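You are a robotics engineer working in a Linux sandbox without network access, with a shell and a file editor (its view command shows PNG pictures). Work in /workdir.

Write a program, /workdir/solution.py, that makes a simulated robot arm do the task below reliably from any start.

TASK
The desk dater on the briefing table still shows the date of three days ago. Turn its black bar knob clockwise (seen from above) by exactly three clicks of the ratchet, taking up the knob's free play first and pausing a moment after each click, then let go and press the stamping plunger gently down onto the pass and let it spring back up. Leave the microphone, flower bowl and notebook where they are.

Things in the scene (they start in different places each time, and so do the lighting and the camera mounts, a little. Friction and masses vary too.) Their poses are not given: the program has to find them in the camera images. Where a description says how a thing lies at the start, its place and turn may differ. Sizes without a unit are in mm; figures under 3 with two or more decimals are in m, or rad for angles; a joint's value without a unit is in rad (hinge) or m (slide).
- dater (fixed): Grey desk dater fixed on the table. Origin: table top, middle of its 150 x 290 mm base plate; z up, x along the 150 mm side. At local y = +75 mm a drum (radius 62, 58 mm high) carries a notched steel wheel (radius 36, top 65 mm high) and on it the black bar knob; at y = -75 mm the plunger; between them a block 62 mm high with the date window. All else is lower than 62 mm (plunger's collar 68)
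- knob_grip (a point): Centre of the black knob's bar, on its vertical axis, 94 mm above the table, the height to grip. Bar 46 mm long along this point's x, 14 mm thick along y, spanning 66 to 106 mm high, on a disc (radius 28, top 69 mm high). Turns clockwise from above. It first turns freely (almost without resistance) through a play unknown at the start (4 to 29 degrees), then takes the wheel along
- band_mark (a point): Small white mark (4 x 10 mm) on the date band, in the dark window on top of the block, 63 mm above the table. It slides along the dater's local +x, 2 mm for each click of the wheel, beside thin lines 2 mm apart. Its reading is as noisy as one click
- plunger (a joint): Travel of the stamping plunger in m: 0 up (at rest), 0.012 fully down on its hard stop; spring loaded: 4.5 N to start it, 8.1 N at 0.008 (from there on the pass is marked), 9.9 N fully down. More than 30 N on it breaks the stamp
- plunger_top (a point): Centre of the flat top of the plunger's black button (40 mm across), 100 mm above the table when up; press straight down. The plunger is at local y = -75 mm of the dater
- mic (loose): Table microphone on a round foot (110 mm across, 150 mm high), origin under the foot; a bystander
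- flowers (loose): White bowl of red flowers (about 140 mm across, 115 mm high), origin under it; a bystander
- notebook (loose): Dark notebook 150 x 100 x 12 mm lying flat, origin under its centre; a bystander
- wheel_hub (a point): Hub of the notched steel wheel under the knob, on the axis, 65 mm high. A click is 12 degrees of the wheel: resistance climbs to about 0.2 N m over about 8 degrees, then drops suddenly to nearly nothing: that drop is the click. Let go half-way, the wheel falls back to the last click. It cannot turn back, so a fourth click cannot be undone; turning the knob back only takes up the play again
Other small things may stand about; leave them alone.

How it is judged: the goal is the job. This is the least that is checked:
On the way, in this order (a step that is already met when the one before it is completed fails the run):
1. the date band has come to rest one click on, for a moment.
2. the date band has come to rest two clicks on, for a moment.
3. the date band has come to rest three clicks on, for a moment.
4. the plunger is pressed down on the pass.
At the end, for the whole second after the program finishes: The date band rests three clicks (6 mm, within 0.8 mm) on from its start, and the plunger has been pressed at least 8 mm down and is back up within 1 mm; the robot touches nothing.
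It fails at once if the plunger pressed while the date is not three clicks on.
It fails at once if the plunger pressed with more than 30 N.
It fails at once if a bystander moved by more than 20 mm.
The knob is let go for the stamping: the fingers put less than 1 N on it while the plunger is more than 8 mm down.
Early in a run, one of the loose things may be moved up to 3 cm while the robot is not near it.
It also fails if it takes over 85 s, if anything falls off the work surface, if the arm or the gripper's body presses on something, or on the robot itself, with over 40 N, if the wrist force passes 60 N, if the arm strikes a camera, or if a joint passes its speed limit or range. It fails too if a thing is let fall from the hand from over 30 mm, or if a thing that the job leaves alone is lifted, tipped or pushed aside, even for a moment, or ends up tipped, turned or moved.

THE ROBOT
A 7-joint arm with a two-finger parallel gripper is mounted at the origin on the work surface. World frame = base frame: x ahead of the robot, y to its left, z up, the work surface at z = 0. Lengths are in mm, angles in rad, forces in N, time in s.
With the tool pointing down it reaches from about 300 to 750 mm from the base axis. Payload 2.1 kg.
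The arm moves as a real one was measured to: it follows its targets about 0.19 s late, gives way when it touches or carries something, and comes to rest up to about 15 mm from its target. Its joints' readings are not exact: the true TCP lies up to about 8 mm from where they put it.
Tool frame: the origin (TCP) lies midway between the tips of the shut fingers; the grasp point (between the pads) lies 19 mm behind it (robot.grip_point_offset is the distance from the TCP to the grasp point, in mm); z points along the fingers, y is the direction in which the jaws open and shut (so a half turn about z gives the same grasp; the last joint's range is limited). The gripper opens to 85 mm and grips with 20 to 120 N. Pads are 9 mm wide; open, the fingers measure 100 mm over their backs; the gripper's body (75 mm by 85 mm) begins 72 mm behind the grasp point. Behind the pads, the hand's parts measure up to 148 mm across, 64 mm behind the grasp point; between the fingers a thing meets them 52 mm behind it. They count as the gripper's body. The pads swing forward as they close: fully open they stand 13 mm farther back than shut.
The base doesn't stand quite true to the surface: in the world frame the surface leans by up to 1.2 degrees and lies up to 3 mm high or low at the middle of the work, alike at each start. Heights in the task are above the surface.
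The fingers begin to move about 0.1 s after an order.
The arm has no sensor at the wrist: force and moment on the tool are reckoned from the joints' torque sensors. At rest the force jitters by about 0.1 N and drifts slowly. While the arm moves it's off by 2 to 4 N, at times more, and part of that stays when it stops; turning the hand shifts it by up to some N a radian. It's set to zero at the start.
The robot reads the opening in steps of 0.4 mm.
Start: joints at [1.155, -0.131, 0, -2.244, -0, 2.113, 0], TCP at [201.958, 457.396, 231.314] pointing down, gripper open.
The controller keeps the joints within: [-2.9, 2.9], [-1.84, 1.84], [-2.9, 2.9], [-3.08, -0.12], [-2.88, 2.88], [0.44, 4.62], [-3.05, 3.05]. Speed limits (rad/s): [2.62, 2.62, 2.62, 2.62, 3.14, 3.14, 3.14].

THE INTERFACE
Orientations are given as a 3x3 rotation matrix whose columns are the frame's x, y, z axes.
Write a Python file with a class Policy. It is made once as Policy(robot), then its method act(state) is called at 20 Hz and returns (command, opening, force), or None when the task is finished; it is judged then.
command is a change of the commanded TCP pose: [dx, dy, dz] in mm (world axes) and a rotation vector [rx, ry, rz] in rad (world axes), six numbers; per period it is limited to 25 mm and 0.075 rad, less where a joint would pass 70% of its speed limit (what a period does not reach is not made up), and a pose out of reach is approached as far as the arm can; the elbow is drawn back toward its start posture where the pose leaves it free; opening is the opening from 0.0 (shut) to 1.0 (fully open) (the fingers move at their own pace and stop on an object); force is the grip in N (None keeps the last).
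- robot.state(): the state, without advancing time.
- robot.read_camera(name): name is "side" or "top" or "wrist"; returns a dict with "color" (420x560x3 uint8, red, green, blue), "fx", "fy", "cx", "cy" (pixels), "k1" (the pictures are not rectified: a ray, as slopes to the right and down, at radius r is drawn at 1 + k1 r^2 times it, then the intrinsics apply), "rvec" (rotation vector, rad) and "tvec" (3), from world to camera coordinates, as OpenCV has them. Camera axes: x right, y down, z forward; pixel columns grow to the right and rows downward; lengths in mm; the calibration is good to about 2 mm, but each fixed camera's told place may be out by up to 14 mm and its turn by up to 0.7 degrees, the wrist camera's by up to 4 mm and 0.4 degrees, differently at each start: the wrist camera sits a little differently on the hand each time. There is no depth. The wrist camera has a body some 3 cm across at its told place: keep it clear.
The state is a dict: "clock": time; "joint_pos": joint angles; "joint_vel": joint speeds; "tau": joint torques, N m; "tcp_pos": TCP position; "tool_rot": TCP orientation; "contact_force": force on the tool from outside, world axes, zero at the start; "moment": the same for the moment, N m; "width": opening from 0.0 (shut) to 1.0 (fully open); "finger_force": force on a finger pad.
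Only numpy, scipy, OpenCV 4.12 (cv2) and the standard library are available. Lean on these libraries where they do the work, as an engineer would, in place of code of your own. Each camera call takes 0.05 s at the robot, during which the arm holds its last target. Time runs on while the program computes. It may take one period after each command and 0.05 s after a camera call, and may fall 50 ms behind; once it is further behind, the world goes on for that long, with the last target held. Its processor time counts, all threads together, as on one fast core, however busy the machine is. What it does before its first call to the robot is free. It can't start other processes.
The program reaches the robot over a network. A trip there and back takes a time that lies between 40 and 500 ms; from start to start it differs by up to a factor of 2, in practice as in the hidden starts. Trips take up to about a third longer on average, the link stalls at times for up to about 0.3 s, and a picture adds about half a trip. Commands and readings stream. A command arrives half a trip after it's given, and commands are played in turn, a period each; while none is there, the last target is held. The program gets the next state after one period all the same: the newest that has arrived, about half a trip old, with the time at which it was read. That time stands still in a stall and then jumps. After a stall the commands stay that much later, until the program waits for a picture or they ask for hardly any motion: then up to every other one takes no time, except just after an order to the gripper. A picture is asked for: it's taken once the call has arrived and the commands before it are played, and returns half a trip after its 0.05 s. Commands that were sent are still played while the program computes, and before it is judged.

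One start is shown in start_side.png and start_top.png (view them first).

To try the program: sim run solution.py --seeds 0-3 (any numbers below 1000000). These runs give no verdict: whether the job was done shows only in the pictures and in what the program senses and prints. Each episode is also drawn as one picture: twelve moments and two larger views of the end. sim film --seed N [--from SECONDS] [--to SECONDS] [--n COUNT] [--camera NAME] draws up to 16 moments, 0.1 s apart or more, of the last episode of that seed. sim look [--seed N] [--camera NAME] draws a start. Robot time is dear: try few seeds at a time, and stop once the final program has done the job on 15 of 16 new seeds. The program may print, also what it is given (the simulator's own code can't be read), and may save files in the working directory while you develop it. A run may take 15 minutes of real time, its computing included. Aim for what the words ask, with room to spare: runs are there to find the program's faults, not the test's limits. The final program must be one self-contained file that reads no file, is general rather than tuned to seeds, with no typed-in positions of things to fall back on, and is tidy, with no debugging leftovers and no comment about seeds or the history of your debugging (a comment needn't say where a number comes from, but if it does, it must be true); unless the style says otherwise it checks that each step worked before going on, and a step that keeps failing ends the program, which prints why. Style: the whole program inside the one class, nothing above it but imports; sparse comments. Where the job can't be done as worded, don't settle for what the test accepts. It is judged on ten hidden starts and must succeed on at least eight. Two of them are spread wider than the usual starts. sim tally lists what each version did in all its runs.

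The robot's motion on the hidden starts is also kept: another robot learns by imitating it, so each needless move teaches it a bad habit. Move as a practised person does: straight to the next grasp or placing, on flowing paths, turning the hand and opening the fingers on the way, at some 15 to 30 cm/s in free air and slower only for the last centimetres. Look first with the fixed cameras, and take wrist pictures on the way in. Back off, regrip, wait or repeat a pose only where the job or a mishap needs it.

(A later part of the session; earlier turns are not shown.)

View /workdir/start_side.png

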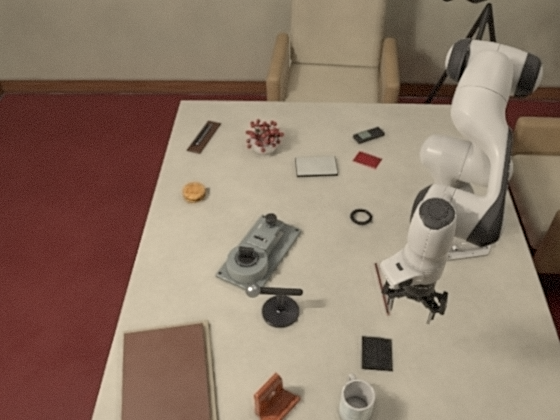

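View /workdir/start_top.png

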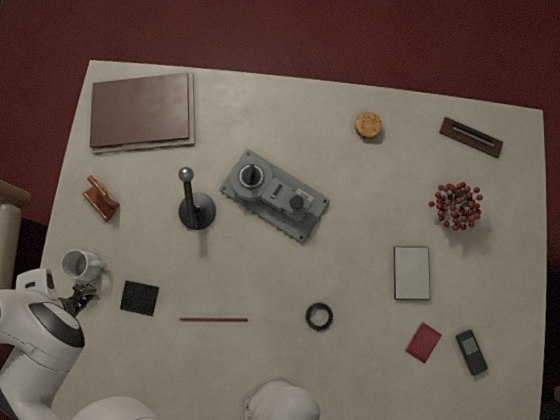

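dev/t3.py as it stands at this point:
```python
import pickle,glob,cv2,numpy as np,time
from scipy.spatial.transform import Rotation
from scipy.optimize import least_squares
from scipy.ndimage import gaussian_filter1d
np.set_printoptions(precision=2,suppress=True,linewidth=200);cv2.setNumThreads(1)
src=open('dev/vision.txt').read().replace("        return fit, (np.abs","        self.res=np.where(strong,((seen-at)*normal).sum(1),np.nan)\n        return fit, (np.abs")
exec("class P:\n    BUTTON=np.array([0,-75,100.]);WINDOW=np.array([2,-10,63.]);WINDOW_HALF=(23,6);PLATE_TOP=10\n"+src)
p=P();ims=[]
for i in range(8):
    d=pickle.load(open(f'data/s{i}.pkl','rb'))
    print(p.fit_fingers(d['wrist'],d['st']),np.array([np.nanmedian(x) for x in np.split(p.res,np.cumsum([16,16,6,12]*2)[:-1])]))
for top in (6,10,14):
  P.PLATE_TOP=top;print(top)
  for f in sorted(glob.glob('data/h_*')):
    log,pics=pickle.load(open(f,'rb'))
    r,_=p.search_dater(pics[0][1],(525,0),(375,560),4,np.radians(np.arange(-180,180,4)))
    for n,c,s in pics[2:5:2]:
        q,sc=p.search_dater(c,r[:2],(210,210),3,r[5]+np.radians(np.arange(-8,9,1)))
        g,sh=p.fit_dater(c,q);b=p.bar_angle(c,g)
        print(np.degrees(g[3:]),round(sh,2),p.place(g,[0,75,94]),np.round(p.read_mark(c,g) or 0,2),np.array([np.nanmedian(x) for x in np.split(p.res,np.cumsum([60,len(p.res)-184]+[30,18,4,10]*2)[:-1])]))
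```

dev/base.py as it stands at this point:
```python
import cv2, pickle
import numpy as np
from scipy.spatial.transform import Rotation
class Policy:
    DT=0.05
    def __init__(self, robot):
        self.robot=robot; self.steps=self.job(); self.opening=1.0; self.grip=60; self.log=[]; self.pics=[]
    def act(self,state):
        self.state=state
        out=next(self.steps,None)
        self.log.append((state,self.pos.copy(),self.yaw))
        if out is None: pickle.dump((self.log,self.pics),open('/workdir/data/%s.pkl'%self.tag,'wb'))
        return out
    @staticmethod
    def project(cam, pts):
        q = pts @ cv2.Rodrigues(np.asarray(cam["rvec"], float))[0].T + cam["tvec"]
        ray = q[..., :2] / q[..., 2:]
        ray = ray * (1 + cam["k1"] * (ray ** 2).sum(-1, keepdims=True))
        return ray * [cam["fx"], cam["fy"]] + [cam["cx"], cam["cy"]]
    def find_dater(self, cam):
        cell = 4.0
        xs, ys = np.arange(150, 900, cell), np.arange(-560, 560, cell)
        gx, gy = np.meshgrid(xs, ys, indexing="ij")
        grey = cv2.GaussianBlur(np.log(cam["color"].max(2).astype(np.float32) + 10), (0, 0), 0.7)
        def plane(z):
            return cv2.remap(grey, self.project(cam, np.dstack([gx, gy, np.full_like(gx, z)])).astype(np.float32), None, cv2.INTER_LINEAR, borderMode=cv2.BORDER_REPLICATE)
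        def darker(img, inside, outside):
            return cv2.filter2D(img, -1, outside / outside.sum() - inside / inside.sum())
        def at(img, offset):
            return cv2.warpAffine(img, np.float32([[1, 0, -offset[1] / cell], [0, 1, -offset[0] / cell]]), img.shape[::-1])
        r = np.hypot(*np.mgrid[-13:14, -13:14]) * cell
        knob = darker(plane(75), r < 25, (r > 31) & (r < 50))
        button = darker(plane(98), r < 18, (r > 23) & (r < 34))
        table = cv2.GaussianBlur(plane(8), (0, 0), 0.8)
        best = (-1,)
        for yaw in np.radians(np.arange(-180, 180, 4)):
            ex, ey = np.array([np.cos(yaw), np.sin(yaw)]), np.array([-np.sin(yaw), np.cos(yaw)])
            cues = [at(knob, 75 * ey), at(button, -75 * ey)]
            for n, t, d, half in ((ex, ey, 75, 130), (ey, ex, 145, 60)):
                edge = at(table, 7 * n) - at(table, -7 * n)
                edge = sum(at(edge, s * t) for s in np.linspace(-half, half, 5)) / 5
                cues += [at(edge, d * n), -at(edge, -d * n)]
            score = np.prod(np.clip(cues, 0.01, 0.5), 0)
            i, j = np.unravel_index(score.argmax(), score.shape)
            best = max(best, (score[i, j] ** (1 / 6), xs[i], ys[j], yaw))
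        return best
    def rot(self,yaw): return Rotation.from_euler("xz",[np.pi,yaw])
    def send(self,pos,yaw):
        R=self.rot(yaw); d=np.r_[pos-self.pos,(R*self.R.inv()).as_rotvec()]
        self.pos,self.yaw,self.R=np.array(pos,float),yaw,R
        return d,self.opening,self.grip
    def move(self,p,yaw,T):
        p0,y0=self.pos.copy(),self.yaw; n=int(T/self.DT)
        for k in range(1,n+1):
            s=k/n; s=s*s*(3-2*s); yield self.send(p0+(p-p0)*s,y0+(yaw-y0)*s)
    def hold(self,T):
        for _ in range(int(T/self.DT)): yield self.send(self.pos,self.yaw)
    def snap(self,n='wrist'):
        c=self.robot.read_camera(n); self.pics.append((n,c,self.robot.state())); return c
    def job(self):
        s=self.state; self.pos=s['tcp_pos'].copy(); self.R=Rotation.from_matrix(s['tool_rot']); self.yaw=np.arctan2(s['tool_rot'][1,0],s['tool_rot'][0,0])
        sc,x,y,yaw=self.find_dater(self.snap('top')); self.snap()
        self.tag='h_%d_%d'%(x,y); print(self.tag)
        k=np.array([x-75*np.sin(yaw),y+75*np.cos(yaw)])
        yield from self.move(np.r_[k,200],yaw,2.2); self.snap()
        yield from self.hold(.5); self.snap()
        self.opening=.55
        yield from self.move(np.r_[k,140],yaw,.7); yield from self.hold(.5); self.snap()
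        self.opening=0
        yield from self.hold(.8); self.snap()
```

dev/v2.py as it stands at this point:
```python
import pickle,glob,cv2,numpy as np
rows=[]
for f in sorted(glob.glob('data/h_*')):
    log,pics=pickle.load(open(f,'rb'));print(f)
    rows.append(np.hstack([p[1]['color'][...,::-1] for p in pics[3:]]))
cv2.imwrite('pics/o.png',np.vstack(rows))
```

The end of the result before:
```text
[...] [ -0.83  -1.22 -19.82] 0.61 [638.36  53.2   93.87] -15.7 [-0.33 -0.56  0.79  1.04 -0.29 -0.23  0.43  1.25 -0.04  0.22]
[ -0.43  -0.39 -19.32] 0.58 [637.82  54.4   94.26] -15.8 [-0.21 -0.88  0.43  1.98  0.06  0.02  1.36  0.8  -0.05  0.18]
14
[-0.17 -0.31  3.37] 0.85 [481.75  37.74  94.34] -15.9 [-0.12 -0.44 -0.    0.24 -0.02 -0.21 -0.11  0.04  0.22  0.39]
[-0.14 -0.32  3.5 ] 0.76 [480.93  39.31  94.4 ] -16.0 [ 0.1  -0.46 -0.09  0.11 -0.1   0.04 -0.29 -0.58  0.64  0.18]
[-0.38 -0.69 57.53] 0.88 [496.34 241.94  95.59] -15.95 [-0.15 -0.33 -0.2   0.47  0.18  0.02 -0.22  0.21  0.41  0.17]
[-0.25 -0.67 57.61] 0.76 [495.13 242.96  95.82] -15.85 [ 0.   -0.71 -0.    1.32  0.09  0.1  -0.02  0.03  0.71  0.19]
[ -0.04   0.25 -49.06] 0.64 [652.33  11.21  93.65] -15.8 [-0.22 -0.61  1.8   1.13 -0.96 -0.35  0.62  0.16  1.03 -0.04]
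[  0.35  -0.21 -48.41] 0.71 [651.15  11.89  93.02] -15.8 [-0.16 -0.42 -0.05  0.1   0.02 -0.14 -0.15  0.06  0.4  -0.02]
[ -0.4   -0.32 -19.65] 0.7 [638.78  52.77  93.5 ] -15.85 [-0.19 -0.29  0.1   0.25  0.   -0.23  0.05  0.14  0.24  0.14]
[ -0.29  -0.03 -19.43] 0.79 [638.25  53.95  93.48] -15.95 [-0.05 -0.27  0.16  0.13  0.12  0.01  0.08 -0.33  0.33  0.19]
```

```bash
cd /workdir; python3 - <<'E'
s=open('dev/vision.txt').read()
s=s.replace("[4.5, y, -15], [4.5, y, -52]","[4, y, -15], [4, y, -52]").replace("[-4.5, y + s, -15], [-4.5, y + s, -52]","[-4, y + 0.8 * s, -15], [-4, y + 0.8 * s, -52]").replace("[-4.5, y + s, -13], [-4.5, y + 5.5 * s, -13]","[-4, y + s, -13], [-4, y + 5.5 * s, -13]").replace("self.circle(self.BUTTON, 20, 48)","self.circle(self.BUTTON - [0, 0, 1], 20, 48)")
open('dev/vision.txt','w').write(s)
E
sed -i 's/(6,10,14)/(14,16)/' dev/t3.py;OMP_NUM_THREADS=1 python3 -W ignore dev/t3.py
```

```text
(array([ 0.17, -0.26, -4.06]), np.float64(0.65)) [-0.01  0.19  0.08  0.18 -1.57 -1.64  0.   -0.19]
(array([-0.39,  3.67, -4.01]), np.float64(0.67)) [-0.03  0.23  0.07  0.4  -1.99 -2.01  0.02 -0.58]
(array([ 1.45,  0.16, -2.37]), np.float64(0.73)) [-0.04  0.05 -0.03  0.03 -2.   -0.8  -0.18  0.15]
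(array([-1.78,  0.5 , -4.04]), np.float64(0.79)) [-0.17 -0.1   0.4   0.2  -2.39 -0.76 -0.26 -0.16]
(array([-2.49,  0.75,  0.11]), np.float64(0.69)) [-0.12 -0.17  0.18  0.5  -2.05 -1.15  0.25 -0.24]
(array([-4.43,  0.02, -1.44]), np.float64(0.65)) [ 0.17  0.13 -0.15 -0.11 -2.04 -1.65  0.17  0.26]
(array([-1.8 , -0.36, -5.92]), np.float64(0.64)) [-0.11 -0.04  0.02  0.58 -1.31 -1.28  0.03 -0.3 ]
(array([-1.09,  1.26, -2.83]), np.float64(0.97)) [-0.03 -0.15 -0.02  0.24  0.47  0.33 -0.12  0.02]
14
[-0.12 -0.23  3.4 ] 0.86 [481.73  37.65  94.65] -15.85 [-0.16 -0.02 -0.04  0.09 -0.03 -0.4  -0.11 -0.04  0.16  0.4 ]
[-0.02 -0.26  3.59] 0.75 [480.8   39.22  95.01] -16.0 [ 0.04  0.09 -0.22  0.03  0.14 -0.19 -0.42 -0.78  0.46  0.35]
[-0.37 -0.64 57.54] 0.88 [496.33 241.89  96.  ] -15.95 [-0.18  0.11 -0.21  0.21  0.1  -0.18 -0.19  0.08  0.4   0.18]
[-0.39 -0.61 57.63] 0.77 [495.1  243.06  95.96] -15.8 [ 0.01 -0.31 -0.1   1.4   0.18  0.03 -0.19  0.01  0.43  0.17]
[ -0.25   0.36 -49.04] 0.64 [652.3   11.4   94.17] -15.75 [-0.21 -0.58  1.77  1.18 -0.75 -0.41  0.53  0.05  0.78  0.11]
[  0.58  -0.07 -48.26] 0.68 [650.92  12.02  93.89] -15.75 [-0.28 -0.01  2.67 -0.07  0.11 -0.34  0.   -0.47  0.27  0.18]
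[ -0.34  -0.26 -19.59] 0.7 [638.66  52.72  94.02] -15.8 [-0.19 -0.2   0.09  0.1   0.1  -0.4   0.06 -0.05  0.04  0.32]
[ -0.2   -0.05 -19.37] 0.79 [638.08  53.89  93.99] -15.85 [-0.12  0.15  0.03  0.02  0.08 -0.31  0.03 -0.57  0.16  0.42]
16
[ 0.11 -0.01  3.39] 0.8 [482.05  37.46  94.  ] -15.95 [-0.05  0.45 -0.12 -0.07 -0.01 -0.21 -0.4  -0.55  0.41  0.4 ]
[ 0.39 -0.18  3.59] 0.64 [480.91  38.91  95.11] -16.05 [ 0.04  0.34 -0.23 -0.14 -0.   -0.03 -0.91 -1.86  0.77  0.28]
[-0.29 -0.34 57.53] 0.84 [496.82 241.96  95.33] -16.0 [-0.01  0.31 -0.2  -0.21  0.19 -0.01 -0.56 -0.01  0.62  0.02]
[-0.46 -0.28 57.65] 0.77 [495.48 243.24  95.25] -15.95 [ 0.2   0.1  -0.23  0.09  0.34  0.22 -0.57 -0.17  0.77  0.07]
[ -0.21   0.9  -49.03] 0.71 [652.54  11.21  93.62] -15.8 [-0.15 -0.54  1.17  0.27 -0.8  -0.51  0.29 -0.03  0.99  0.1 ]
[  1.44   0.33 -48.13] 0.61 [650.59  11.9   95.07] -15.85 [-0.44 -0.19  1.91 -0.57 -0.11 -0.3   0.24 -0.72  0.73  0.18]
[  0.05  -0.07 -19.55] 0.65 [638.74  52.4   93.92] -15.95 [-0.23  0.06 -0.15 -0.1   0.02 -0.39 -0.15 -0.83  0.28  0.29]
[  0.26   0.14 -19.35] 0.7 [638.15  53.52  94.04] -16.0 [-0.09  0.83 -0.28 -0.17  0.08 -0.16 -0.37 -1.61  0.42  0.37]
```

```bash
cd /workdir; python3 - <<'E'
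s=open('dev/vision.txt').read()
a=s.index("        for width in (5, 3, 2):");b=s.index("    def fit_dater")
s=s[:a]+'''        for width, scatter in ((5, 4), (4, 2), (3, 1), (2, 0.7), (2, 0.5), (2, 0.5)):
            steps = np.arange(-width, width + 0.05, 0.1)
            profile = slope(at[:, None] + steps[:, None] * normal[:, None], normal)
            gap, strong = steps[profile.argmax(1)], profile.max(1) > 0.06
            seen, weight = at + gap[:, None] * normal, 2 * strong / np.hypot(1, gap / scatter)

            def errors(p):
                miss = ((self.project(cam, self.place(p, edges[:, 0])) - seen) * normal).sum(1)
                return np.r_[weight * miss, (p - pose) / spread]

            fit = least_squares(errors, fit, x_scale=spread, ftol=1e-3).x
            at, normal = draw(fit)
        return fit, (np.abs(gap) < 1)[strong].sum() / len(edges)

'''+s[b:]
open('dev/vision.txt','w').write(s)
E
sed -i 's/(14,16)/(12,14)/' dev/t3.py;OMP_NUM_THREADS=1 python3 -W ignore dev/t3.py
```

```text
(array([ 0.02, -0.1 , -4.4 ]), np.float64(0.64)) [-0.01  0.16  0.06  0.07 -1.53 -1.97  0.43 -0.08]
(array([ 0.25,  3.3 , -2.88]), np.float64(0.8)) [ 0.06  0.35 -0.02  0.29 -2.23 -0.38 -1.13 -0.47]
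(array([ 1.61,  0.02, -2.13]), np.float64(0.74)) [ 0.03  0.08 -0.03  0.04 -2.12 -0.37 -0.56  0.3 ]
(array([-1.52,  0.33, -3.52]), np.float64(0.83)) [-0.07 -0.1   0.24  0.1   0.79  0.03 -0.76  0.05]
(array([-2.3 ,  0.61,  0.5 ]), np.float64(0.78)) [-0.08 -0.11  0.02  0.4  -2.14 -0.6  -0.34 -0.1 ]
(array([-4.36, -0.06, -1.26]), np.float64(0.67)) [ 0.1   0.15 -0.18  0.02 -1.98 -1.58 -0.17  0.12]
(array([-1.41, -0.62, -5.16]), np.float64(0.76)) [ 0.01 -0.11 -0.12  0.52 -2.04 -0.3  -0.9  -0.25]
(array([-1.09,  1.31, -2.84]), np.float64(0.95)) [ 0.08 -0.13 -0.04  0.18  0.47  0.33 -0.08  0.09]
12
[-0.4  -0.57  3.4 ] 0.86 [481.27  38.    95.25] -15.85 [-0.21 -0.36  0.06  0.25 -0.01 -0.34  0.03  0.4  -0.13  0.48]
[-0.37 -0.5   3.54] 0.76 [480.56  39.53  95.13] -15.95 [ 0.05 -0.52 -0.03  0.31  0.13 -0.25 -0.02  0.25  0.21  0.32]
[-0.43 -0.98 57.56] 0.88 [495.86 241.85  96.5 ] -15.9 [-0.2  -0.34 -0.09  0.61  0.17 -0.19 -0.01  0.25  0.09  0.19]
[-0.21 -0.9  57.68] 0.76 [494.72 242.83  96.67] -15.75 [-0.11 -0.74  0.14  1.76  0.17 -0.15  0.1   0.    0.19  0.29]
[ -0.27  -0.1  -49.03] 0.61 [652.2   11.47  94.4 ] -15.7 [-0.28 -0.51  2.13  0.74 -0.73 -0.43  0.68  0.52  0.59  0.08]
[ -0.05  -0.31 -48.43] 0.71 [651.26  12.32  93.67] -15.65 [-0.18 -0.58 -0.54  0.23  0.26 -0.24  0.01  0.45 -0.22 -0.01]
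[ -0.65  -0.54 -19.63] 0.69 [638.54  53.02  94.05] -15.75 [-0.25 -0.34  0.55  0.45 -0.02 -0.38  0.17  0.84 -0.05  0.28]
[ -0.61  -0.24 -19.36] 0.77 [637.93  54.41  94.19] -15.85 [-0.19 -0.45  0.19  0.2   0.14 -0.22  0.28  0.39 -0.02  0.36]
14
[-0.2  -0.2   3.41] 0.84 [481.82  37.73  94.37] -15.9 [-0.09 -0.09 -0.02  0.06  0.07 -0.19 -0.08  0.09  0.09  0.29]
[-0.07 -0.19  3.55] 0.75 [480.93  39.26  94.78] -16.0 [ 0.09  0.28 -0.2   0.07  0.12 -0.06 -0.28 -0.72  0.51  0.27]
[-0.43 -0.62 57.56] 0.88 [496.36 241.98  95.82] -15.9 [-0.15  0.12 -0.19  0.18  0.27 -0.14 -0.21  0.1   0.33  0.14]
[-0.43 -0.56 57.67] 0.77 [495.14 243.13  95.85] -15.85 [ 0.05  0.12 -0.11  0.96  0.36  0.09 -0.18  0.01  0.45  0.21]
[ -0.27   0.32 -49.01] 0.67 [652.47  11.24  93.71] -15.75 [-0.18 -0.43  2.05  1.47 -0.63 -0.38  0.3   0.39  0.7   0.09]
[  0.63  -0.   -48.3 ] 0.63 [651.02  12.04  94.14] -15.75 [-0.22 -0.22  2.24 -0.05  0.21 -0.27  0.02 -0.62  0.11  0.07]
[ -0.35  -0.24 -19.63] 0.7 [638.77  52.69  93.77] -15.8 [-0.22 -0.08  0.02  0.14  0.13 -0.29  0.07  0.09  0.16  0.28]
[ -0.23   0.01 -19.36] 0.77 [638.15  53.93  93.84] -15.9 [-0.09  0.49  0.03 -0.06  0.23 -0.18  0.01 -0.48  0.19  0.33]
```

```bash
cd /workdir; cat > dev/p2head.txt <<'E'
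import cv2, pickle
import numpy as np
from scipy.spatial.transform import Rotation
from scipy.optimize import least_squares
from scipy.ndimage import gaussian_filter1d
class Policy:
    DT=0.05
    BUTTON=np.array([0,-75,100.]);WINDOW=np.array([2,-10,63.]);WINDOW_HALF=(23,6);PLATE_TOP=14
    def __init__(self, robot):
        self.robot=robot; self.steps=self.job(); self.opening=1.0; self.grip=60; self.log=[]; self.pics=[]; self.ph='a'
    def act(self,state):
        self.state=state
        out=next(self.steps,None)
        self.log.append((state,self.pos.copy(),self.yaw,self.ph))
        if out is None: pickle.dump((self.log,self.pics),open('/workdir/data/%s.pkl'%self.tag,'wb'))
        return out
    def rot(self,yaw): return Rotation.from_euler("xz",[np.pi,yaw])
    def send(self,pos,yaw):
        R=self.rot(yaw); d=np.r_[pos-self.pos,(R*self.R.inv()).as_rotvec()]
        self.pos,self.yaw,self.R=np.array(pos,float),yaw,R
        return d,self.opening,self.grip
    def move(self,p,yaw,T,lin=False):
        p0,y0=self.pos.copy(),self.yaw; n=int(T/self.DT)
        for k in range(1,n+1):
            s=k/n; s=s if lin else s*s*(3-2*s); yield self.send(p0+(p-p0)*s,y0+(yaw-y0)*s)
    def hold(self,T):
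        for _ in range(int(T/self.DT)): yield self.send(self.pos,self.yaw)
    def snap(self,n='wrist'):
        c=self.robot.read_camera(n); self.pics.append((n,c,self.robot.state())); return c
    def job(self):
        s=self.state; self.pos=s['tcp_pos'].copy(); self.R=Rotation.from_matrix(s['tool_rot']); self.yaw=np.arctan2(s['tool_rot'][1,0],s['tool_rot'][0,0])
        r,_=self.search_dater(self.snap('top'),(525,0),(375,560),4,np.radians(np.arange(-180,180,4)))
        off,_=self.fit_fingers(self.snap(),s)
        self.tag='t_%d_%d'%tuple(r[:2]); print(self.tag,off)
        yield from self.move(self.place(r,[0,70,200]),r[5],2.2); c=self.snap()
        q,sc=self.search_dater(c,r[:2],(210,210),3,r[5]+np.radians(np.arange(-8,9,1)))
        g,sh=self.fit_dater(c,q);b,_=self.bar_angle(c,g);print(self.read_mark(c,g))
        g2=g.copy();g2[:3]-=self.R.apply(off)
        k=self.place(g2,[0,75,77]);yaw=g[5]+b;print(k,yaw)
        self.opening=.5;self.ph='down'
        yield from self.move(np.r_[k[:2],125],yaw,.8);yield from self.move(k,yaw,.7);yield from self.hold(.4)
        self.ph='trim'
        for i in range(25): yield self.send(self.pos+.1*(k-self.state['tcp_pos']),yaw)
        self.opening=0;self.ph='close'
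        yield from self.hold(1)
        self.ph='turn'
        yield from self.move(self.pos,yaw-np.radians(65),6.5,True);self.ph='hold';yield from self.hold(1);self.snap()
        self.opening=.5;self.ph='open';yield from self.hold(.6)
        yield from self.move(np.r_[k[:2],130],self.yaw,.7);self.opening=0
        b=self.place(g2,self.BUTTON);print(b)
        yield from self.move(b+[0,0,25],self.yaw,1);c=self.snap();g3,sh=self.fit_dater(c,g);print(g3,g,sh,self.read_mark(c,g3))
        yield from self.hold(.5);self.ph='press';f0=self.state['contact_force'][2]
        while self.state['contact_force'][2]-f0<16 and self.pos[2]>55: yield self.send(self.pos-[0,0,.5],self.yaw)
        self.ph='held';yield from self.hold(.7);self.ph='up';yield from self.move(b+[0,0,25],self.yaw,1)

E
sed -i 's/y = 42.5 \* s/y = 43 * s/' dev/vision.txt
cat dev/p2head.txt dev/vision.txt > dev/p2.py; sim run dev/p2.py --seeds 0-1
cat > dev/plot.py <<'E'
import pickle,sys,cv2,numpy as np
cols=[]
for f in sys.argv[1:]:
    log=pickle.load(open(f,'rb'))[0]
    log=[l for l in log if l[1][2]<135 ]
    t=np.array([l[0]['clock'] for l in log]);g=lambda k:np.array([l[0][k] for l in log])
    R=g('tool_rot');yaw=np.unwrap(np.arctan2(R[:,1,0],R[:,0,0]));cy=np.array([l[2] for l in log]);cp=np.array([l[1] for l in log])
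    panels=[('Mz,tau7',np.c_[g('moment')[:,2],g('tau')[:,6]],300),('yaw',np.degrees(np.c_[yaw,cy]),160),('yaw err',np.degrees(yaw-cy)[:,None].clip(-3,8),130),('F',g('contact_force'),200),('Mxy',g('moment')[:,:2],130),('pos err',(g('tcp_pos')-cp).clip(-10,15),160),('z',np.c_[g('tcp_pos')[:,2],cp[:,2]].clip(0,135),160),('w',np.c_[g('width')*85,g('finger_force')],100)]
    W=1900//len(sys.argv[1:]);rows=[];X=((t-t[0])/(t[-1]-t[0])*(W-50)+45)
    for n,v,H in panels:
        im=np.full((H,W,3),255,'u1');lo,hi=v.min(),v.max()+1e-9
        for y in np.linspace(lo,hi,5):
            py=int(H-8-(y-lo)/(hi-lo)*(H-20));cv2.line(im,(45,py),(W,py),(225,)*3);cv2.putText(im,'%.3g'%y,(0,py+3),0,.35,(0,0,0))
        for s in range(int(t[0])+1,int(t[-1])+1):
            x=int(np.interp(s,t,X));cv2.line(im,(x,0),(x,H),(225,)*3);cv2.putText(im,str(s),(x,H-1),0,.3,(0,0,0))
        for j,c in zip(range(v.shape[1]),[(0,0,220),(0,150,0),(220,0,0)]):
            cv2.polylines(im,[np.c_[X,H-8-(v[:,j]-lo)/(hi-lo)*(H-20)].astype('i4')],False,c,1,16)
        cv2.putText(im,n,(50,12),0,.45,(0,0,0));rows.append(im)
    cols.append(np.vstack(rows))
cv2.imwrite('pics/o.png',np.hstack(cols))
E
python3 dev/plot.py data/t_*
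```

View /workdir/pics/o.png

```text
seed 0: ran (27.52 s, 0.23 s of it while the program computed)
  peaks (forces smoothed over 0.04 s; joint_speed as a share of its limit): {'wrist_N': 18.4, 'joint_speed': 0.26}
  printed:
    t_614_-12 [ 1.15012691 -0.52716965 -2.23601436]
    -15.800000000000225
    [637.4382715   52.44357764  74.47164789] -0.8479232383265205
    [587.11935796 -88.72453199  98.31639079]
    [ 6.09593772e+02 -1.84328982e+01 -9.04033356e-01  5.81592681e-03
      1.22150286e-02 -3.34168793e-01] [ 6.13707407e+02 -1.86274016e+01  1.32151858e-01 -6.26629826e-03
     -3.01169799e-03 -3.41777755e-01] 0.5094339622641509 -8.200000000000117
seed 1: ran (27.03 s, 0.2 s of it while the program computed)
  peaks (forces smoothed over 0.04 s; joint_speed as a share of its limit): {'wrist_N': 15.75, 'joint_speed': 0.25}
  printed:
    t_534_220 [ 0.96063607  3.28276894 -1.48164132]
    -15.900000000000226
    [493.28930884 242.99239091  77.16053824] 0.4457660855669615
    [619.54655226 162.53629649 101.95822672]
    [ 5.55176934e+02  1.98387329e+02 -5.39433778e-01 -1.21512435e-02
     -1.48991605e-02  1.00506875e+00] [ 5.60823196e+02  2.01549208e+02  2.54862574e+00 -8.32265417e-03
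     -1.08502942e-02  1.00427145e+00] 0.5971563981042654 -10.200000000000145
seed 0 drawn, picture: /workdir/pics/film_14_0.png
seed 1 drawn, picture: /workdir/pics/film_14_1.png
2 run
```

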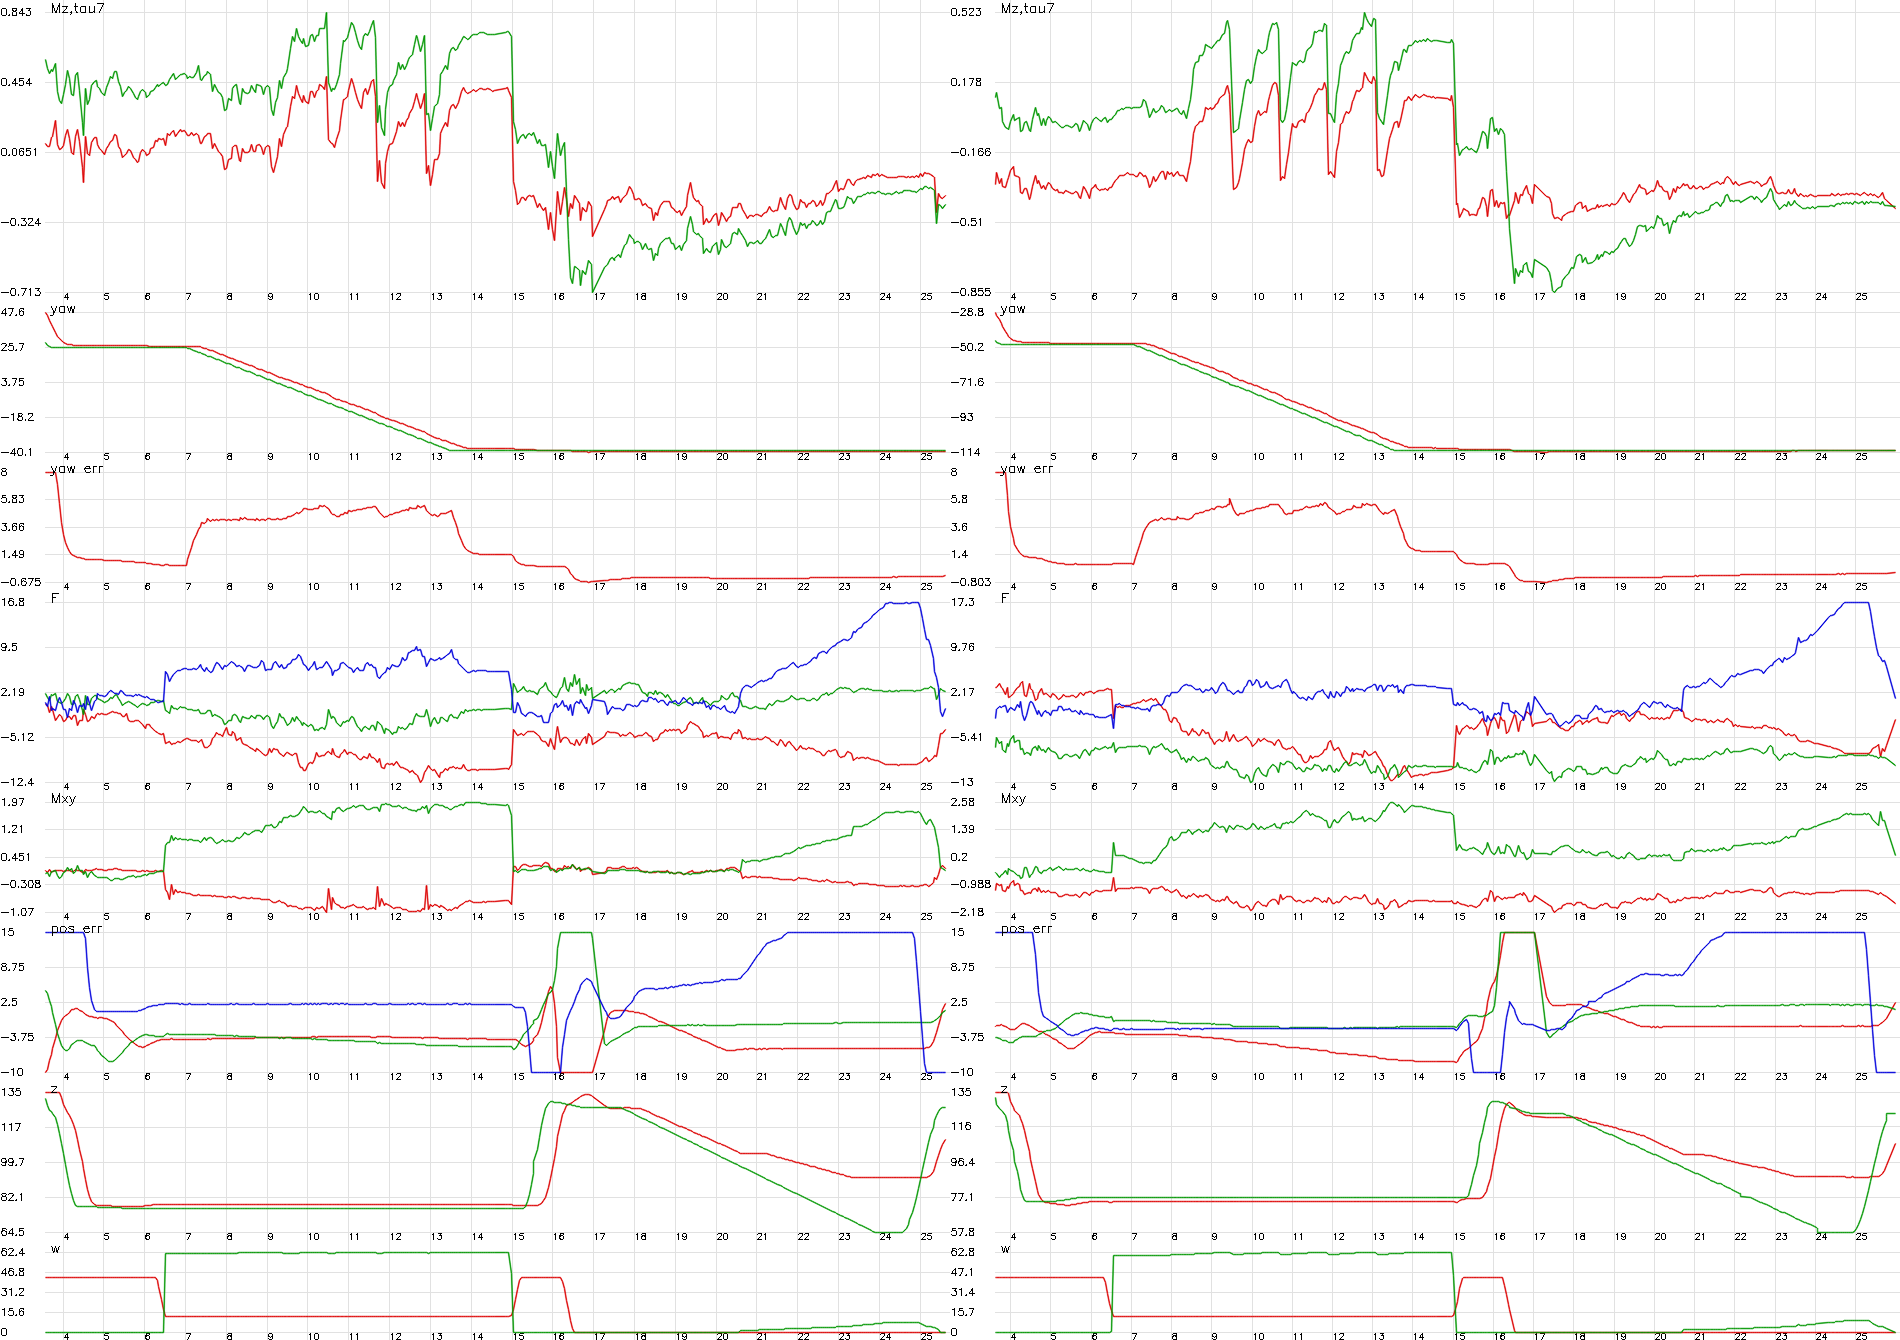

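```bash
cd /workdir; cat > dev/t4.py <<'E'
import pickle,glob,numpy as np,cv2
np.set_printoptions(precision=3,suppress=True,linewidth=220)
ims=[]
for f in sorted(glob.glob('data/[th]_*')):
    log,pics=pickle.load(open(f,'rb'));g=lambda k:np.array([l[0][k] for l in log])
    F,M=g('contact_force'),g('moment');free=g('finger_force')<.1
    dF,dM=F[2:]-F[:-2],M[2:]-M[:-2];m=free[2:]&free[:-2]
    for nm,mm in(('early',m&(np.arange(len(m))<60)),('late',m&(np.arange(len(m))>=60))):
        a=np.linalg.lstsq(dF[mm],dM[mm,2],rcond=None)[0];print(f,nm,a,dM[mm,2].std().round(3),(dM[mm,2]-dF[mm]@a).std().round(3))
    if 't_' in f:
        ims.append(np.hstack([p[1]['color'][...,::-1] for p in pics[2:]]))
        k=[i for i,l in enumerate(log) if l[3]=='turn']
        print((100*M[k,2]).round().astype(int));print((100*(M[k,2]-F[k]@a)).round().astype(int)); print(g('width')[k[5]]*85)
        print(g('tcp_pos')[[i for i,l in enumerate(log) if l[3] in('down','trim','close')]][::3])
cv2.imwrite('pics/o.png',np.vstack(ims))
E
python3 dev/t4.py
```

View /workdir/pics/o.png

```text
data/h_478_-36.pkl early [ 0.151  0.014 -0.007] 0.16 0.064
data/h_478_-36.pkl late [ 0.14  -0.095  0.   ] 0.11 0.019
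data/h_534_220.pkl early [-0.053  0.055 -0.001] 0.059 0.012
data/h_534_220.pkl late [-0.056  0.064  0.004] 0.081 0.01
data/h_590_-32.pkl early [-0.036  0.008 -0.01 ] 0.067 0.05
data/h_590_-32.pkl late [0.007 0.063 0.001] 0.059 0.007
data/h_614_-12.pkl early [-0.041 -0.008 -0.   ] 0.064 0.029
data/h_614_-12.pkl late [-0.042  0.023 -0.   ] 0.035 0.008
data/t_534_220.pkl early [-0.05   0.059 -0.001] 0.089 0.016
data/t_534_220.pkl late [ 0.042  0.064 -0.006] 0.069 0.035
[ 16  16  17  15  17  16  11  11  15  15  17  17   8  11   9   7   6   4  -3  -3   3   3   9  10  10   2   1   9   6   6   7  11   7   7  10  10   9   5   9  10  10  -1  -5   0   4  14  10  16  20  21  32  37  36  44
  39  36  34  38  35  33  40  40  37  40  41  44  43  41  48  13  11  11   9  14  18  24  36  36  37  40  47  44  40  36  33  31  40  42  39  42  46  47  37 -10   2 -11 -14   0   7  11  11  13  18  24  20  23  20  24
  26  28  30  35  39  37  30  34  39  -5  -1 -12  -6   2   2   6  17  19  23  21  30  32]
[ 46  47  49  49  49  49  48  47  56  55  55  52  46  45  42  43  43  43  38  36  42  44  41  43  49  46  44  50  49  51  53  54  53  55  55  56  57  58  58  57  55  55  53  54  55  60  60  67  75  78  87  89  90  93
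  98 100 101 104 103  99 103 104 104 101 105 106 104 104 105  53  63  55  59  70  79  84  88  89  90  93  94  94  94  97  97  98 101 103 103 104 107 107 104  49  59  56  61  69  76  81  86  87  88  90  91  93  93  96
  96  97 100 100 101 100 100 101 101  46  57  58  59  64  73  77  80  82  86  87  88  90]
12.134894613583137
[[455.668 262.349 204.351]
 [472.85  251.776 201.243]
 [472.471 252.565 200.992]
 [475.481 251.491 196.566]
 [481.11  249.032 184.639]
 [486.456 244.703 163.807]
 [490.677 239.844 141.43 ]
 [492.993 237.191 128.623]
 [493.973 237.193 123.333]
 [494.602 238.48  115.405]
 [494.045 238.537  99.858]
 [493.374 238.074  85.734]
 [493.032 237.711  78.253]
 [493.032 237.933  77.806]
 [492.993 238.221  77.655]
 [492.673 239.152  77.548]
 [491.931 240.813  77.433]
 [491.225 242.441  77.318]
 [490.78  243.544  77.249]
 [490.725 244.076  77.305]
 [491.115 244.222  77.548]
 [491.837 244.143  77.94 ]
 [492.357 243.994  78.191]
 [492.653 243.887  78.323]
 [492.735 244.39   78.522]
 [492.732 244.353  78.494]
 [492.717 244.295  78.429]
 [492.723 244.313  78.442]]
data/t_614_-12.pkl early [-0.039  0.001  0.015] 0.065 0.036
data/t_614_-12.pkl late [ 0.012  0.033 -0.005] 0.037 0.024
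[-28 -28 -27 -27 -29 -28 -30 -34 -32 -29 -31 -30 -28 -26 -26 -30 -26 -27 -27 -29 -27 -26 -28 -28 -28 -31 -26 -21 -12  -7  -4  -2  -1  -2   2   5   4   5   4   5   7   7  10  11  12  15  16  12  12 -35 -34 -32 -29 -22
 -15 -12 -10 -12 -11  -4   1   4   1   2   3   3   9  11  16  17  17  11 -31 -29 -30 -23 -17  -9  -3  -4  -4  -2  -1  -1  -2   2   4   5   8  11  13  14  14  14  17  14 -28 -26 -28 -29 -16 -12  -3  -2   1   3   2   4
   8   9  14  13  15  15  23  21  19  17  20  18 -26 -25 -29 -28 -25 -16 -10  -8  -5  -2]
[-6 -6 -4 -5 -7 -5 -6 -8 -8 -7 -9 -7 -5 -4 -2 -3  1  3  5  1  3  4  5  9  9  9 13 17 23 28 33 37 37 35 39 42 42 47 47 50 51 51 54 56 56 54 56 55 55  8 11 16 19 27 34 35 39 41 42 45 47 48 48 50 51 52 54 55 59 61 61 58 11
 16 15 20 26 34 40 40 42 44 45 49 48 50 51 53 55 57 58 60 61 63 63 61 15 17 18 19 30 35 44 44 46 48 50 51 53 54 57 58 60 61 64 65 66 67 69 67 20 24 23 25 30 40 45 44 47 48]
12.134894613583137
[[605.906  70.576 204.897]
 [638.342  47.164 199.032]
 [638.408  49.361 198.884]
 [637.481  49.62  194.629]
 [635.658  48.757 180.609]
 [635.837  48.238 159.351]
 [635.354  47.893 138.39 ]
 [634.982  47.798 126.306]
 [635.701  48.574 121.895]
 [636.076  48.813 113.62 ]
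 [635.546  48.758  97.525]
 [634.816  48.928  80.952]
 [634.514  49.704  74.435]
 [634.736  50.455  73.932]
 [634.875  51.32   73.428]
 [634.85   52.397  72.89 ]
 [634.855  53.044  72.587]
 [635.498  53.471  72.894]
 [636.55   53.405  73.556]
 [637.528  53.147  74.17 ]
 [638.233  52.791  74.579]
 [638.548  52.537  74.68 ]
 [638.523  52.363  74.503]
 [638.431  52.32   74.298]
 [638.278  51.721  74.539]
 [638.227  51.706  74.477]
 [638.19   51.719  74.47 ]
 [638.184  51.698  74.476]]
```

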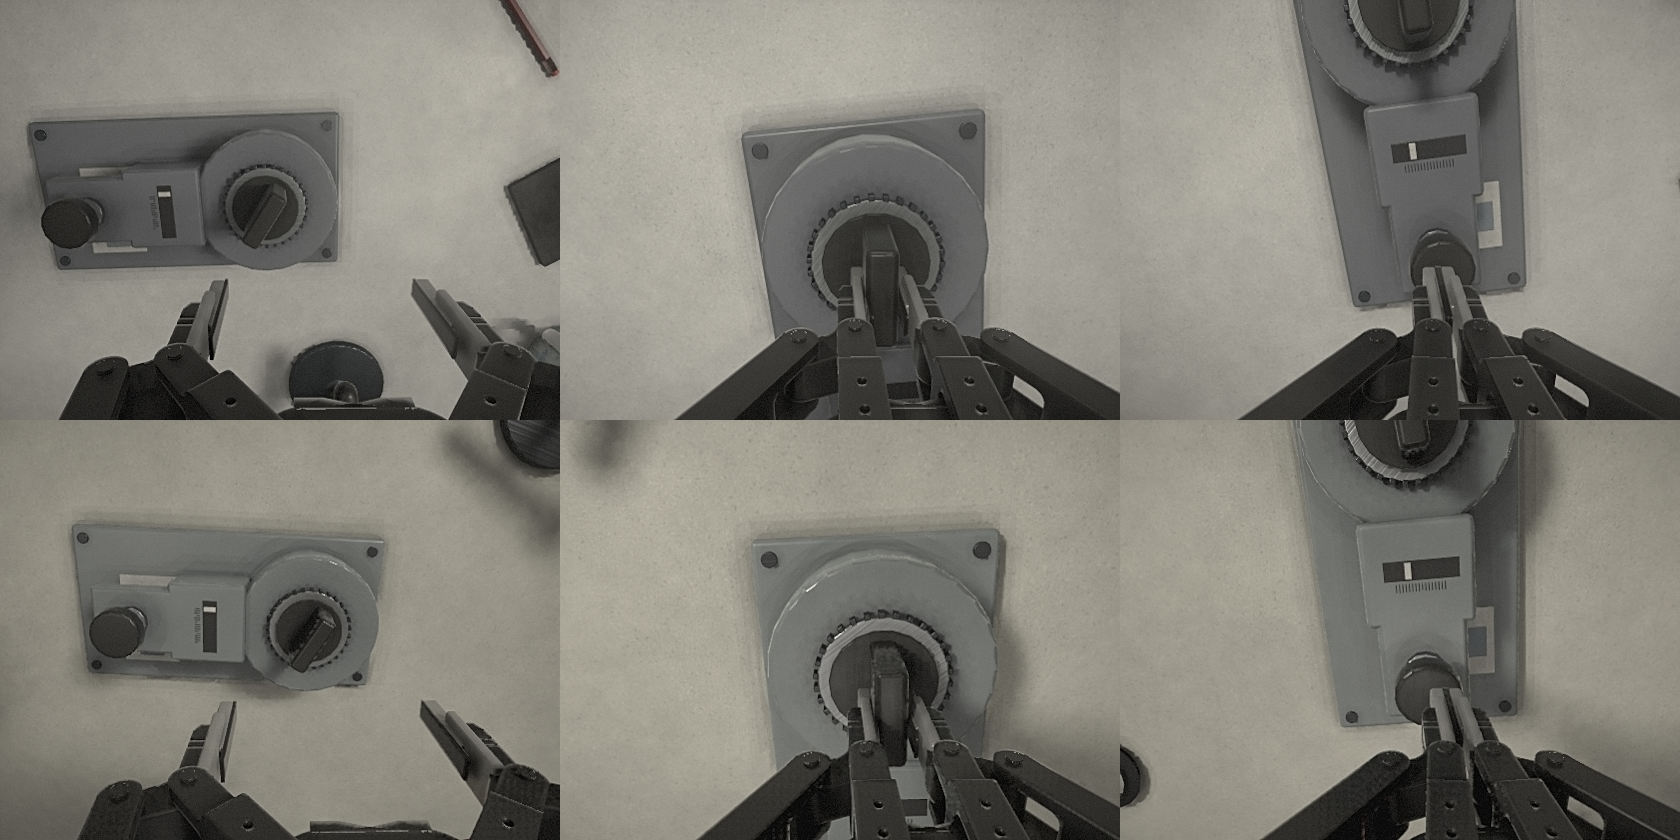

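```bash
cd /workdir; cat > dev/t5.py <<'E'
import pickle,glob,numpy as np,cv2
np.set_printoptions(precision=3,suppress=True,linewidth=220)
for f in sorted(glob.glob('data/[th]_*')):
    log,pics=pickle.load(open(f,'rb'));g=lambda k:np.array([l[0][k] for l in log])
    R=g('tool_rot');F,M=[np.einsum('nij,ni->nj',R,g(k)) for k in('contact_force','moment')]
    dF,dM=np.diff(F,axis=0),np.diff(M,axis=0)
    a=np.linalg.lstsq(dF[:80],dM[:80],rcond=None)[0];print(f,a.T.ravel(),dM[:80].std(0),(dM[:80]-dF[:80]@a).std(0),(M-F@a)[:80].std(0))
    if 't_' in f:
        print((-100*(M-F@a)[80:,2]).round().astype(int))
E
python3 dev/t5.py
```

```text
data/h_478_-36.pkl [ 0.001 -0.144  0.14   0.151  0.001  0.109 -0.14  -0.109  0.   ] [0.156 0.194 0.143] [0.022 0.023 0.02 ] [0.042 0.033 0.033]
data/h_534_220.pkl [ 0.001 -0.027  0.02   0.028  0.001 -0.08  -0.023  0.078  0.001] [0.031 0.067 0.06 ] [0.01  0.015 0.008] [0.02  0.028 0.021]
data/h_590_-32.pkl [ 0.    -0.111 -0.043  0.115 -0.002 -0.047  0.044  0.042 -0.002] [0.096 0.133 0.057] [0.014 0.014 0.017] [0.038 0.029 0.027]
data/h_614_-12.pkl [ 0.001 -0.167 -0.045  0.169 -0.002 -0.011  0.047  0.011 -0.   ] [0.165 0.167 0.047] [0.015 0.014 0.008] [0.044 0.033 0.011]
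data/t_534_220.pkl [ 0.    -0.028  0.022  0.024 -0.002 -0.08  -0.025  0.079  0.001] [0.038 0.083 0.081] [0.01  0.015 0.01 ] [0.026 0.029 0.021]
[ -1   0   0  -1  -1  -1   1   1   0   2   1   0  -1   1   1   0   0   0   0  -1   0  -1   0   1   1   0   0   0   1   0   1   1   2   2   1   9  16  17   8  14  11  13  13  12  13  12  12  12  14  14  14  12  14  14
  16  15  15  16  17  17  17  17  18  18  19  19  19  20  20  21  22  22  23  23  23  24  25  25  25  27  28  29  28  29  30  30  32  33  33  33  33  35  37  44  55  58  66  67  69  72  75  76  79  81  81  81  85  88
  90  90  93  94  93  93  93  40  52  47  49  61  71  76  80  81  83  86  88  88  89  92  94  95  98 100 100 102 105 105 104  50  60  58  64  71  78  85  89  90  92  94  95  97  99 102 102 104 106 107 109 109 111 113
 112  59  67  68  71  77  87  92  95  97  99 101 102 104 107 106 109 110 112 112 111 113 114 114 114 114 114 114 115 113 115 115 114 113 114 113 113 112 103   0   1   1   0   1   0   0   0   1   0   1   1   1   1   1
   0  -1  -2   0  -1   0   0   1   0   1   1   2  -2   3   4   4   4   2   2   1   1   1   1   0  -1  -1  -1   0  -2   0   0   1   1   1  -1   0   1   0   1   0   0  -1   0   1   1  -1   1   0   0   1   1   1   0  -1
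   1   0   1   0   0   0   1   0   1   1   0   0   0   1   0   0  -1   1   0   1  -1   0   0   1   0   0   0   0   1   1   1   0   1   1   0   0   1   0   4  13   9  10  10  11  11  11  11  11  11  11  11  11  12  14
  14  15  16  17  16  17  17  18  18  19  18  21  19  20  21  21  22  22  23  23  24  24  25  26  25  26  27  27  28  27  29  30  28  31  31  31  31  32  32  40  39  39  39  38  39  40  40  41  42  44  44  46  46  48
  48  49  48  48  49  49  48  50  49  49  49  48  49  48  48  49  49  47  48  45  42  41  45  42  38  36  26  19   1   1  -1]
data/t_614_-12.pkl [ 0.001 -0.17  -0.046  0.168 -0.    -0.011  0.049  0.011  0.   ] [0.197 0.175 0.055] [0.015 0.015 0.01 ] [0.063 0.026 0.01 ]
[  2   2   2   2   2   2   1   2   3   3   3   2   1   2   2   2   1   2   3   2   2   2   2   1   3   3   2   2   2   2   1   1   2   2   2 -11   1   0   0   0   0   1   2   1   1   2   1   1   3   3   2   3   2   2
   2   2   1   1   1   1   2   0   1   0   2   0   1   2   2   4   3   4   5  12  20  24  29  32  32  33  36  38  39  43  43  45  48  48  52  52  54  54  55  54  54  11  12  18  22  31  39  39  43  46  46  47  50  51
  52  56  57  58  59  60  63  65  66  65  16  20  19  24  30  39  46  47  50  52  53  57  56  58  60  62  64  65  67  69  70  73  74  73  26  27  31  32  42  48  56  56  58  60  63  64  65  66  70  71  73  74  76  78
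  80  82  83  81  35  39  39  43  49  60  65  65  67  69  71  73  75  77  79  80  80  81  82  83  82  81  82  82  82  81  81  81  81  80  80  79  78  80  73   6   6   5   5   7   5   6   5   5   7   6   7   7   5   5
   5   6   4   4   4   5   4   5   5   4   3   2   2   2   1   2   4   3   1   0   2   3   5   5   7  10  10   6   6   6   6   6   6   5   6   6   6   5   6   6   4   4   5   5   5   5   6   6   6   5   6   6   5   6
   5   6   5   5   6   5   6   5   5   5   5   5   5   6   6   4   3   5   4   4   4   4   4   5   5   5   5   3   4   5   5   4   5   4   5   4   4   4   5   5   7   8   7   7   8   6   6   8   8   6   6   6   7   7
   7   6   6   7   7   7   6   6   8   7   7   8   7   7   8   8   8   8   7   6   8   8   9   8   8   8   7   7   8   8   9   8   9  10   9   9   9   9   9   9  10   9  10  13  12  12  12  12  13  12  13  12  13  13
  13  13  13  15  15  16  15  16  16  15  16  17  17  16  17  17  17  17  17  16  17  18  17  16  17  15  15  14  14  20  18  17  13  13  13  13   5]
```

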